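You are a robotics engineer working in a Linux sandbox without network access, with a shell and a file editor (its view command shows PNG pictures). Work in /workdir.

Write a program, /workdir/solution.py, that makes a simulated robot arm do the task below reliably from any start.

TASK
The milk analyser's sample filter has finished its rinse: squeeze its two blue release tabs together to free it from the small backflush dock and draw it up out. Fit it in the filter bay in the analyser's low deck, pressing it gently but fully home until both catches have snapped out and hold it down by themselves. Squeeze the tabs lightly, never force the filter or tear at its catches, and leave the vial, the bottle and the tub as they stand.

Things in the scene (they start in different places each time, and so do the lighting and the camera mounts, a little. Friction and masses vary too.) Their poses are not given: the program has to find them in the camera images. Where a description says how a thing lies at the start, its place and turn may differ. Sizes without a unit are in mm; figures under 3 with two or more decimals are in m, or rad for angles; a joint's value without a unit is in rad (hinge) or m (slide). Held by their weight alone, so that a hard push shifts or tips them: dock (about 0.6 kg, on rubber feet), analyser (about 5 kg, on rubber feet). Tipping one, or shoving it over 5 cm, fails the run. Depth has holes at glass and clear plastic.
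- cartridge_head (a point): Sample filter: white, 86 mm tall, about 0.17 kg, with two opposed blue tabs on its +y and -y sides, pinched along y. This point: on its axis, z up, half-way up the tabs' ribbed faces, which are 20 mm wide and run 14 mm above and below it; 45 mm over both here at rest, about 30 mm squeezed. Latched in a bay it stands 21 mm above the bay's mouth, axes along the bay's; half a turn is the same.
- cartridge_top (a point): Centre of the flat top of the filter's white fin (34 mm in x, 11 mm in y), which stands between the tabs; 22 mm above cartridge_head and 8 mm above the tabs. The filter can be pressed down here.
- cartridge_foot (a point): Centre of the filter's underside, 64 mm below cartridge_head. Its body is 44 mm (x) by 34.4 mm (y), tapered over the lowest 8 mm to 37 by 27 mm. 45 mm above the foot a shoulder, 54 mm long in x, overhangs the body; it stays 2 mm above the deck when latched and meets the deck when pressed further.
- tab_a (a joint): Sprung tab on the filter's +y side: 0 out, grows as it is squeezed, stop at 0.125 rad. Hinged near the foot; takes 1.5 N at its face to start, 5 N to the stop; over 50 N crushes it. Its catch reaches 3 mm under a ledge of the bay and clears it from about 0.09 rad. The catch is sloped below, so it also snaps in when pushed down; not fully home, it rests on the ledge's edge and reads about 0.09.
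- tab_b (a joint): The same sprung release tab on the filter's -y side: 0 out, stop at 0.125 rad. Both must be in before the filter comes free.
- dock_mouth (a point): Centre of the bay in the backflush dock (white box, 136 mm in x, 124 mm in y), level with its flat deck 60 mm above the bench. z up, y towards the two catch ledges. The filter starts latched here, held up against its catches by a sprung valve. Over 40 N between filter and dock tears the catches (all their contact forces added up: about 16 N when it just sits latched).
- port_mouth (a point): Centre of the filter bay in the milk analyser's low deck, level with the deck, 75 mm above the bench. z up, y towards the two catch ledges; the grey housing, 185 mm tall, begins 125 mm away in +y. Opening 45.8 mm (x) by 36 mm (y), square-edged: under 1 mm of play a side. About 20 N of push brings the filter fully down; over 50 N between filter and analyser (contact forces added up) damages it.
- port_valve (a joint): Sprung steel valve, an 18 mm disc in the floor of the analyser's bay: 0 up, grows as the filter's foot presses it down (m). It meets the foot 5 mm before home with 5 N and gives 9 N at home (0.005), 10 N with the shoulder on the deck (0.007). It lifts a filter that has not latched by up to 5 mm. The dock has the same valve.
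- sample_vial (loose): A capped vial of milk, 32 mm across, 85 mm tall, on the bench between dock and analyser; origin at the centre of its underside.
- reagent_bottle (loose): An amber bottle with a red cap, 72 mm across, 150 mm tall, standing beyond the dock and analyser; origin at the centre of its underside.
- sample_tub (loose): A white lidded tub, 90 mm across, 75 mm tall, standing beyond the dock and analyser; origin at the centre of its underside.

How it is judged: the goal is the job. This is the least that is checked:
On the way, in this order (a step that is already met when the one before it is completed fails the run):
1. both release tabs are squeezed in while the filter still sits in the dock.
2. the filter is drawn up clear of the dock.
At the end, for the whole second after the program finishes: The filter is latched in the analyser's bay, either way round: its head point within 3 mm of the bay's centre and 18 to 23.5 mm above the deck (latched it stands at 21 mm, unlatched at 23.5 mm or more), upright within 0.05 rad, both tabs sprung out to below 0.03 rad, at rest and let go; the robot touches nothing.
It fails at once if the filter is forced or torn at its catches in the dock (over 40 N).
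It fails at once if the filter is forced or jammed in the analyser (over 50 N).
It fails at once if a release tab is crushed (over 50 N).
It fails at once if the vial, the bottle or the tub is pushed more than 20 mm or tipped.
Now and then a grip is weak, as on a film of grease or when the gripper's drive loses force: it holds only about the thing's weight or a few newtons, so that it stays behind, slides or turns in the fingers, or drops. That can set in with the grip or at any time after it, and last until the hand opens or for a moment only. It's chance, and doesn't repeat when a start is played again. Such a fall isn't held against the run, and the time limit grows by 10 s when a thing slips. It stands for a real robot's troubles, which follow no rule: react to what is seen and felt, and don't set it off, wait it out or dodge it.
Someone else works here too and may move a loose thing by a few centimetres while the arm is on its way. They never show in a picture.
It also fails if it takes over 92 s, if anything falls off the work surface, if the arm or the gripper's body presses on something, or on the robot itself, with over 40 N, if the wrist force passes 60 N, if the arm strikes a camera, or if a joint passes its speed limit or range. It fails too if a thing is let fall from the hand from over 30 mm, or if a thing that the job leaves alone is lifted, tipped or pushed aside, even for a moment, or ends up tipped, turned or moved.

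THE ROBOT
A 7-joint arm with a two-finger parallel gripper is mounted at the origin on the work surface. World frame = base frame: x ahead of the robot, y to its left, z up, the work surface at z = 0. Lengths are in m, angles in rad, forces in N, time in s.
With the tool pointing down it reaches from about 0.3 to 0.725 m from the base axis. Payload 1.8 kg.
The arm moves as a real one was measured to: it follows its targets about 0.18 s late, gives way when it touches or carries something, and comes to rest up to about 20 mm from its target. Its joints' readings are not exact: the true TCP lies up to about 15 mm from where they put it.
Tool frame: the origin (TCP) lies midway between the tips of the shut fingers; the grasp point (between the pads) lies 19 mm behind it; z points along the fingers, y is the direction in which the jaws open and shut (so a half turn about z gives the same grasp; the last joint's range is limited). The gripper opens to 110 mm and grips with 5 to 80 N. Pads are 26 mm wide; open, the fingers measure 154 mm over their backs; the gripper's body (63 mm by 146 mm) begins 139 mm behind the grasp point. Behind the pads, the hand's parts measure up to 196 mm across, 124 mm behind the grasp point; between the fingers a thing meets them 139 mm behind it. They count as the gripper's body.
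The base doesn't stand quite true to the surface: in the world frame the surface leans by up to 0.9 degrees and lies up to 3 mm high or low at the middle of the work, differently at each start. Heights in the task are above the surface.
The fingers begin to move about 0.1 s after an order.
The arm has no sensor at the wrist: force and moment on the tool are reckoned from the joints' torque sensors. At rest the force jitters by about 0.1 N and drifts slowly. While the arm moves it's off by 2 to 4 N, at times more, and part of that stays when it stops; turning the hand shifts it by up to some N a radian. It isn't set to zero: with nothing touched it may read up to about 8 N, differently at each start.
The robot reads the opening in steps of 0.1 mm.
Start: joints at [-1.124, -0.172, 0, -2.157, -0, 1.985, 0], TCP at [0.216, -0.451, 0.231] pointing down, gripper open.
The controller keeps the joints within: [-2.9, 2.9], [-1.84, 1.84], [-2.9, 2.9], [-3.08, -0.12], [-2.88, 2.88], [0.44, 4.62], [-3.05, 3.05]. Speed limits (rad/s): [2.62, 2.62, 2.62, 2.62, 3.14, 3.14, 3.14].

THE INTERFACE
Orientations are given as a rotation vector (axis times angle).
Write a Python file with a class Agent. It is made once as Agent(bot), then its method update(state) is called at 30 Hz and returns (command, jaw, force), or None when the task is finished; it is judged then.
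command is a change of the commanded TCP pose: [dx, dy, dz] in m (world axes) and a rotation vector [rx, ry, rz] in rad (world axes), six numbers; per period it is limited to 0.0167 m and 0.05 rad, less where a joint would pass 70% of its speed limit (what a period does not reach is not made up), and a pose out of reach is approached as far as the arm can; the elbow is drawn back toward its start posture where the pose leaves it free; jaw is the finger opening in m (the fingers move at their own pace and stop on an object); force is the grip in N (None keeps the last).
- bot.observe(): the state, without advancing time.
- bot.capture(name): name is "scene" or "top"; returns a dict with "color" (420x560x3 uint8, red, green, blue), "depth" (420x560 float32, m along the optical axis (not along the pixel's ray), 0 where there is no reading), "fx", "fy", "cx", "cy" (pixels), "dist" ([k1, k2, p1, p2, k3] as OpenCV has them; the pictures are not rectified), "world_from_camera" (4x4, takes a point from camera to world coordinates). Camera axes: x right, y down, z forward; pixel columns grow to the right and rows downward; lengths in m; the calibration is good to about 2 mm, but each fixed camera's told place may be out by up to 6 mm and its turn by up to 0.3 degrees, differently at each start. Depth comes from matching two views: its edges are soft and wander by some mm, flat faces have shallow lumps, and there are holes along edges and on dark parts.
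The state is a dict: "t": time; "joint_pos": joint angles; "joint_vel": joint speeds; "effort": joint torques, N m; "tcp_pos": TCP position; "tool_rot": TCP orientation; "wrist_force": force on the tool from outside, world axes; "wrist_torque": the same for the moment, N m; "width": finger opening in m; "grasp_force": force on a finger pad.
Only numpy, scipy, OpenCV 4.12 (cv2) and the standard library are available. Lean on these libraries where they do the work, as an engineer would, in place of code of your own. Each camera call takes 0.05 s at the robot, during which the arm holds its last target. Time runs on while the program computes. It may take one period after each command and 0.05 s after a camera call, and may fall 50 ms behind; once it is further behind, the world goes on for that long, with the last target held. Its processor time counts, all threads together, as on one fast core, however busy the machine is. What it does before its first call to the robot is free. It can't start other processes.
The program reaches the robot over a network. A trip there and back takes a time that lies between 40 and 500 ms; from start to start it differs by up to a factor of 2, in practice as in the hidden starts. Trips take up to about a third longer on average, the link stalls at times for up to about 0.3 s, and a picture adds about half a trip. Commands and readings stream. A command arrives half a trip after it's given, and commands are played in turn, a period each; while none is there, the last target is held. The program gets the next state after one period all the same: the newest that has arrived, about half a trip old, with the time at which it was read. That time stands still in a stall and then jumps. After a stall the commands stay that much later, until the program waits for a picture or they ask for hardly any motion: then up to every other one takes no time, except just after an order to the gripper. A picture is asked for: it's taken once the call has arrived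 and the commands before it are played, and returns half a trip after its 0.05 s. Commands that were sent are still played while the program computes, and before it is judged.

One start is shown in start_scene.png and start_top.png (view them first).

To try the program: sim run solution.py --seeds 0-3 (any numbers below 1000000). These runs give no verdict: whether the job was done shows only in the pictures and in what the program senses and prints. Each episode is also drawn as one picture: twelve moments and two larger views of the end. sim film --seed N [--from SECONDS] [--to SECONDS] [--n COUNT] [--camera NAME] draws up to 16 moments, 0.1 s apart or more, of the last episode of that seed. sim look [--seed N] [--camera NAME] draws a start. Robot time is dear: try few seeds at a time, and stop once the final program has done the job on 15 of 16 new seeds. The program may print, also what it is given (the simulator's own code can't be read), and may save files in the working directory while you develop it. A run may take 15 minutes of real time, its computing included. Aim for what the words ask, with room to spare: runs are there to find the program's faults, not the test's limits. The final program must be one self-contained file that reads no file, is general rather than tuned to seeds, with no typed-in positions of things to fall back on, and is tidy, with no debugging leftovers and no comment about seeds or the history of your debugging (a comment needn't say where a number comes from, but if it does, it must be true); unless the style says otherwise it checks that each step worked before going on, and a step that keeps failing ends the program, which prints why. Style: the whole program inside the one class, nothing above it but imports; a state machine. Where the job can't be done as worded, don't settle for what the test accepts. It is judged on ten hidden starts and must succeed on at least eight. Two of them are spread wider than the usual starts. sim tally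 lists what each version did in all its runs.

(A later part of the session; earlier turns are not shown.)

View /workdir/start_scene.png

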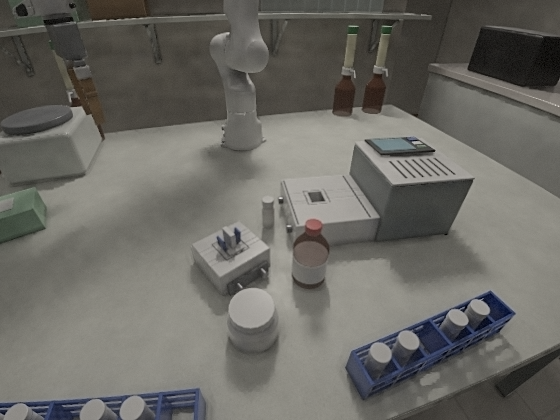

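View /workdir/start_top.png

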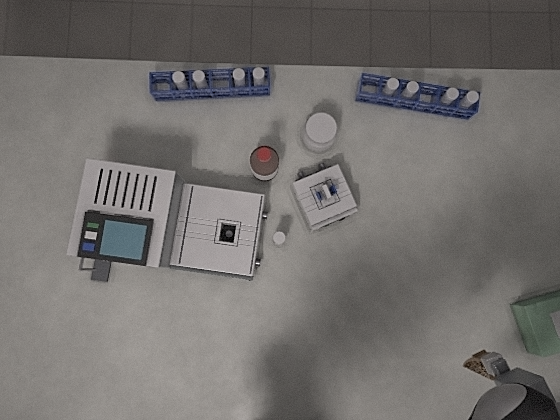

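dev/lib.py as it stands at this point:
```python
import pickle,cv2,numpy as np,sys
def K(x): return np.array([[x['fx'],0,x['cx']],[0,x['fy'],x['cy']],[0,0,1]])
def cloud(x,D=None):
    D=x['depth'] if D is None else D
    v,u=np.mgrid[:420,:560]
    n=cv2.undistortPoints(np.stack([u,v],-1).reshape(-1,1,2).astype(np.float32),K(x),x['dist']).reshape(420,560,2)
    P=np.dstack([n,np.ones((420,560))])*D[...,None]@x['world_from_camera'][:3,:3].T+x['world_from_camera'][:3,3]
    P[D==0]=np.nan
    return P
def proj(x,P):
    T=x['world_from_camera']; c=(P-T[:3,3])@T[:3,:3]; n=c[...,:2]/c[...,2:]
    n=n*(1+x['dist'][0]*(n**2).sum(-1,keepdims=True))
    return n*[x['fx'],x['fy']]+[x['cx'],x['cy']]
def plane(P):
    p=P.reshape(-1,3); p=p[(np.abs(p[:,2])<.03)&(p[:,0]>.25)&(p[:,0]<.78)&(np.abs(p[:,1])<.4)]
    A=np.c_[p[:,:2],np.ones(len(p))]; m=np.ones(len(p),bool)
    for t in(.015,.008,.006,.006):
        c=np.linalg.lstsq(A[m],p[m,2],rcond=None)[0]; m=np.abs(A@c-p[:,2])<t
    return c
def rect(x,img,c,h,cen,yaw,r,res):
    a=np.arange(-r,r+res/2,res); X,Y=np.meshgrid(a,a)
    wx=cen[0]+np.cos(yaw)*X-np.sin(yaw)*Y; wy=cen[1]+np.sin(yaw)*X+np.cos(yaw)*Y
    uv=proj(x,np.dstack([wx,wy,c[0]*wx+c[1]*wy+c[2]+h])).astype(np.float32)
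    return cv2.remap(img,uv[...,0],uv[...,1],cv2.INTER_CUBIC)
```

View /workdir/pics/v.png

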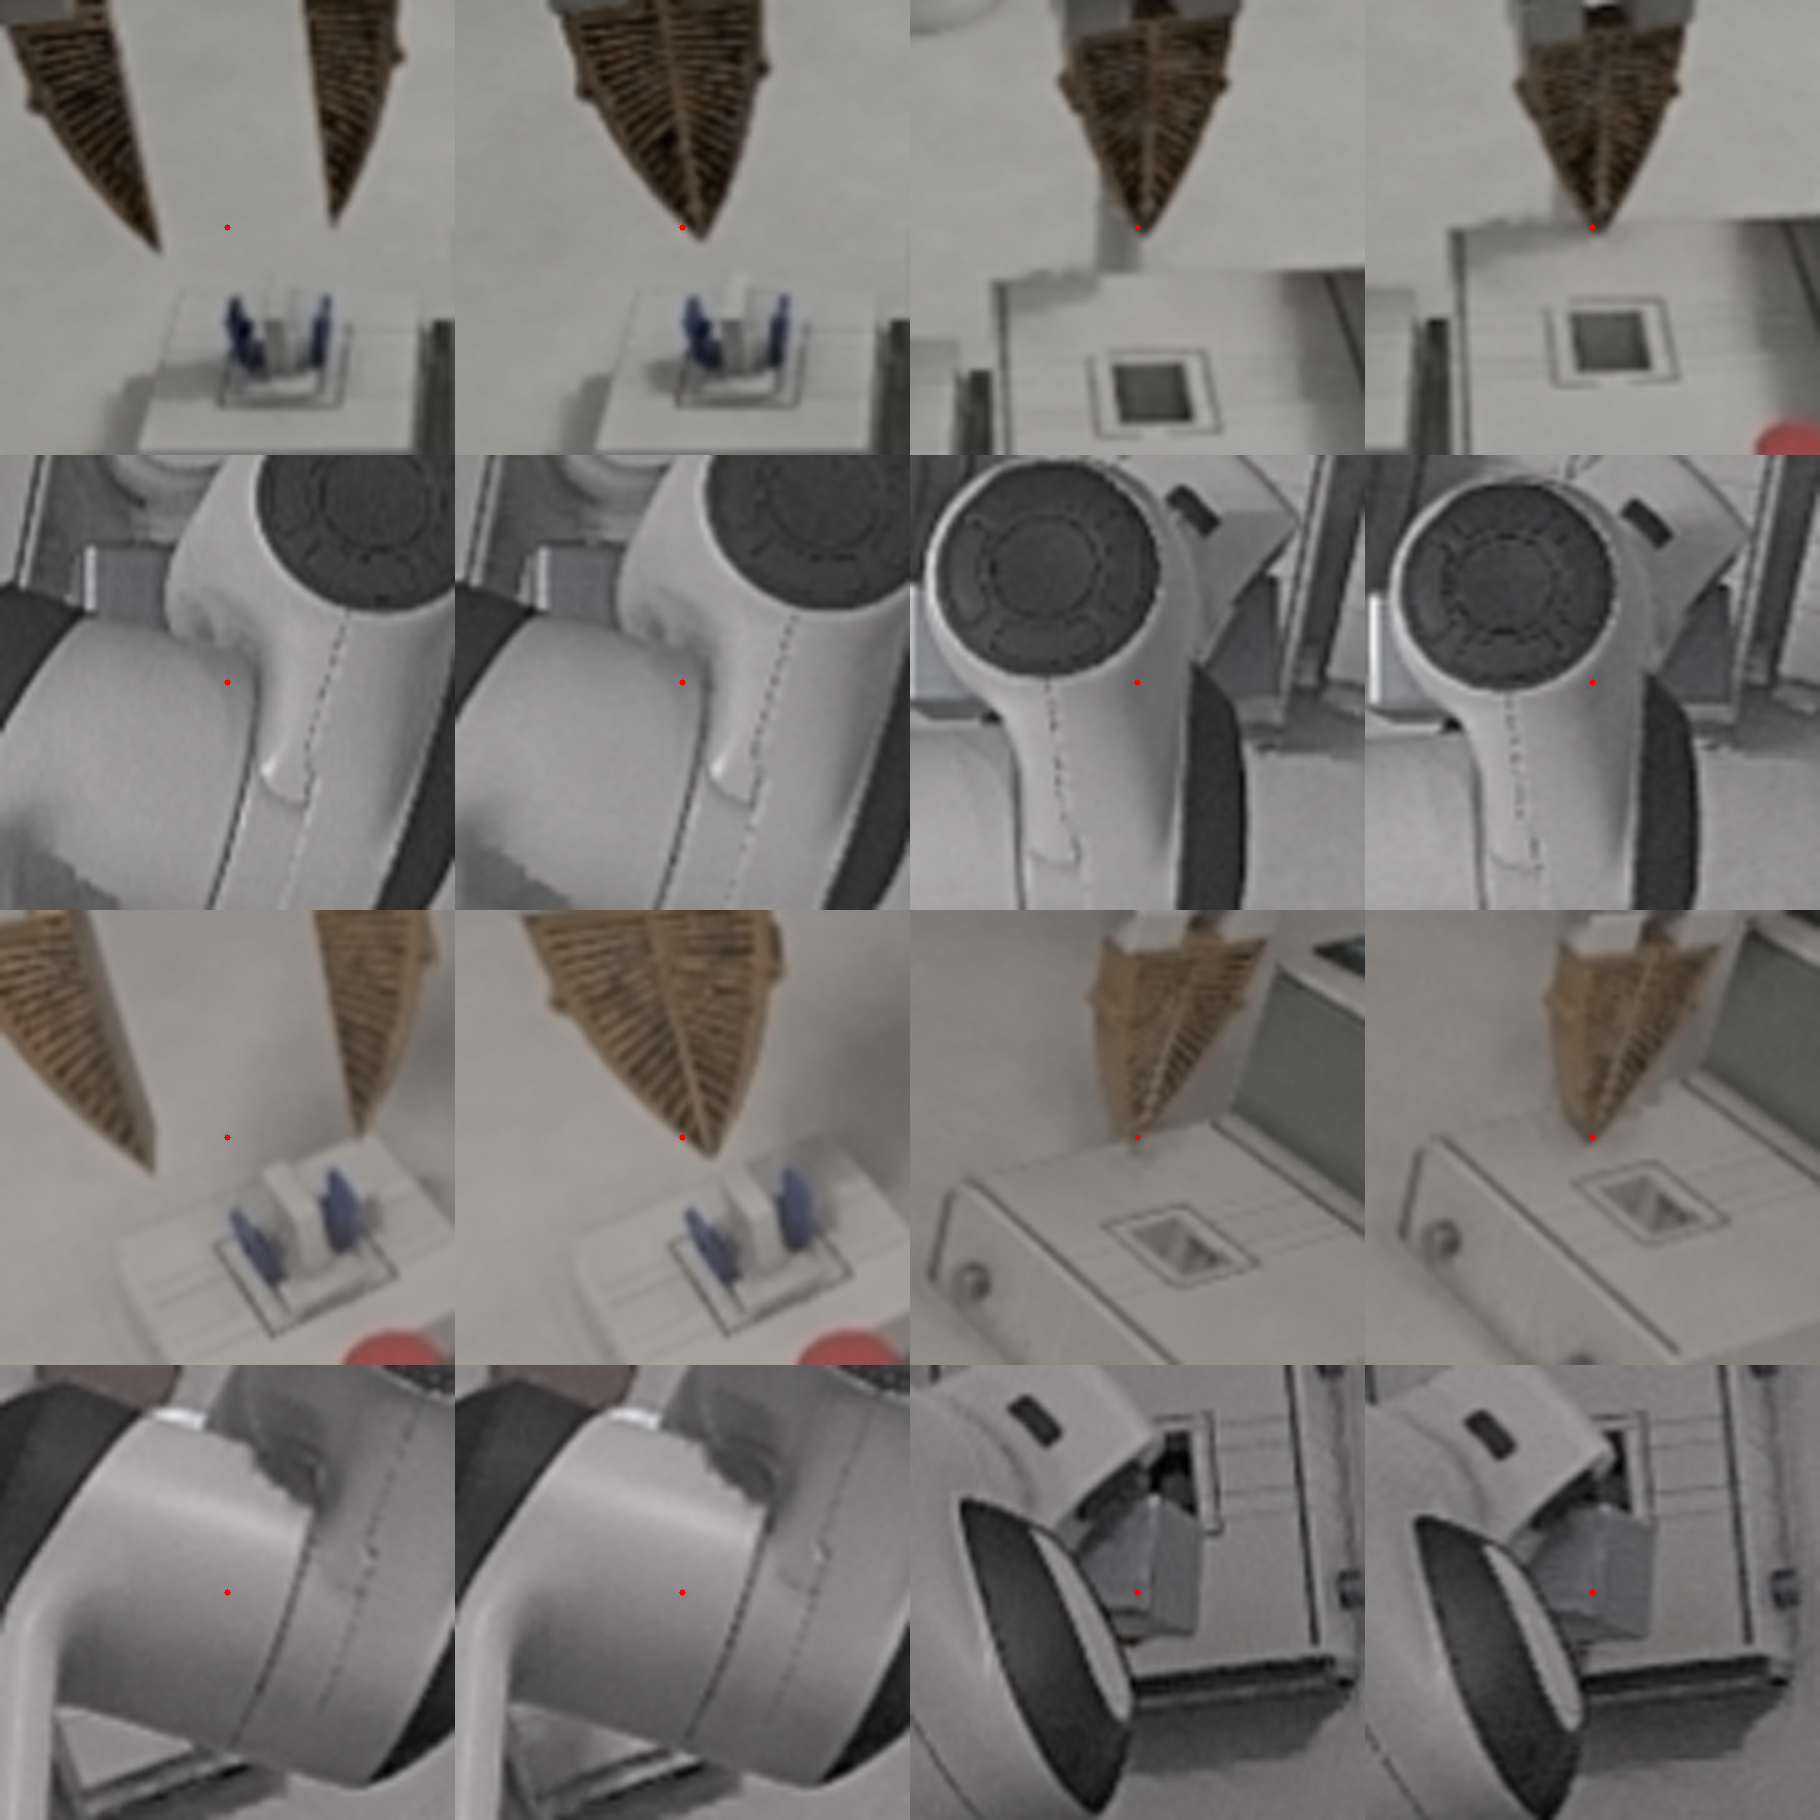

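```bash
cd /workdir; cat > dev/a2.py <<'E'
from lib import *
from scipy.spatial.transform import Rotation as Rot
rows=[]
for f in('data/e1_124709.pkl','data/e1_123564.pkl'):
  d=pickle.load(open(f,'rb'));r=[]
  for k in('open','shut','touch'):
    c=d['caps'][k];x=c['scene'][0];col=np.mean([x['color'] for x in c['scene']],0).astype(np.uint8)[...,::-1]
    st=c['state'];R=Rot.from_rotvec(st['tool_rot']).as_matrix()
    Y,Z=np.meshgrid(np.arange(.085,-.085,-.0004),np.arange(-.19,.03,.0004))
    uv=proj(x,np.dstack([Y*0+.013,Y,Z])@R.T+st['tcp_pos']).astype(np.float32)
    im=cv2.remap(col,uv,None,cv2.INTER_CUBIC); r.append(im)
    if k=='open':
        P=cloud(x);X=((P-st['tcp_pos'])@R)[...,0]; X=cv2.remap(X.astype(np.float32),uv,None,cv2.INTER_NEAREST)
        h=cv2.applyColorMap(np.clip(np.nan_to_num(X,nan=-1)/.08*255+100,0,255).astype(np.uint8),cv2.COLORMAP_TURBO); r.append(h)
  rows.append(np.hstack(r))
cv2.imwrite('pics/v.png',np.vstack(rows))
E
python3 dev/a2.py
```

View /workdir/pics/v.png

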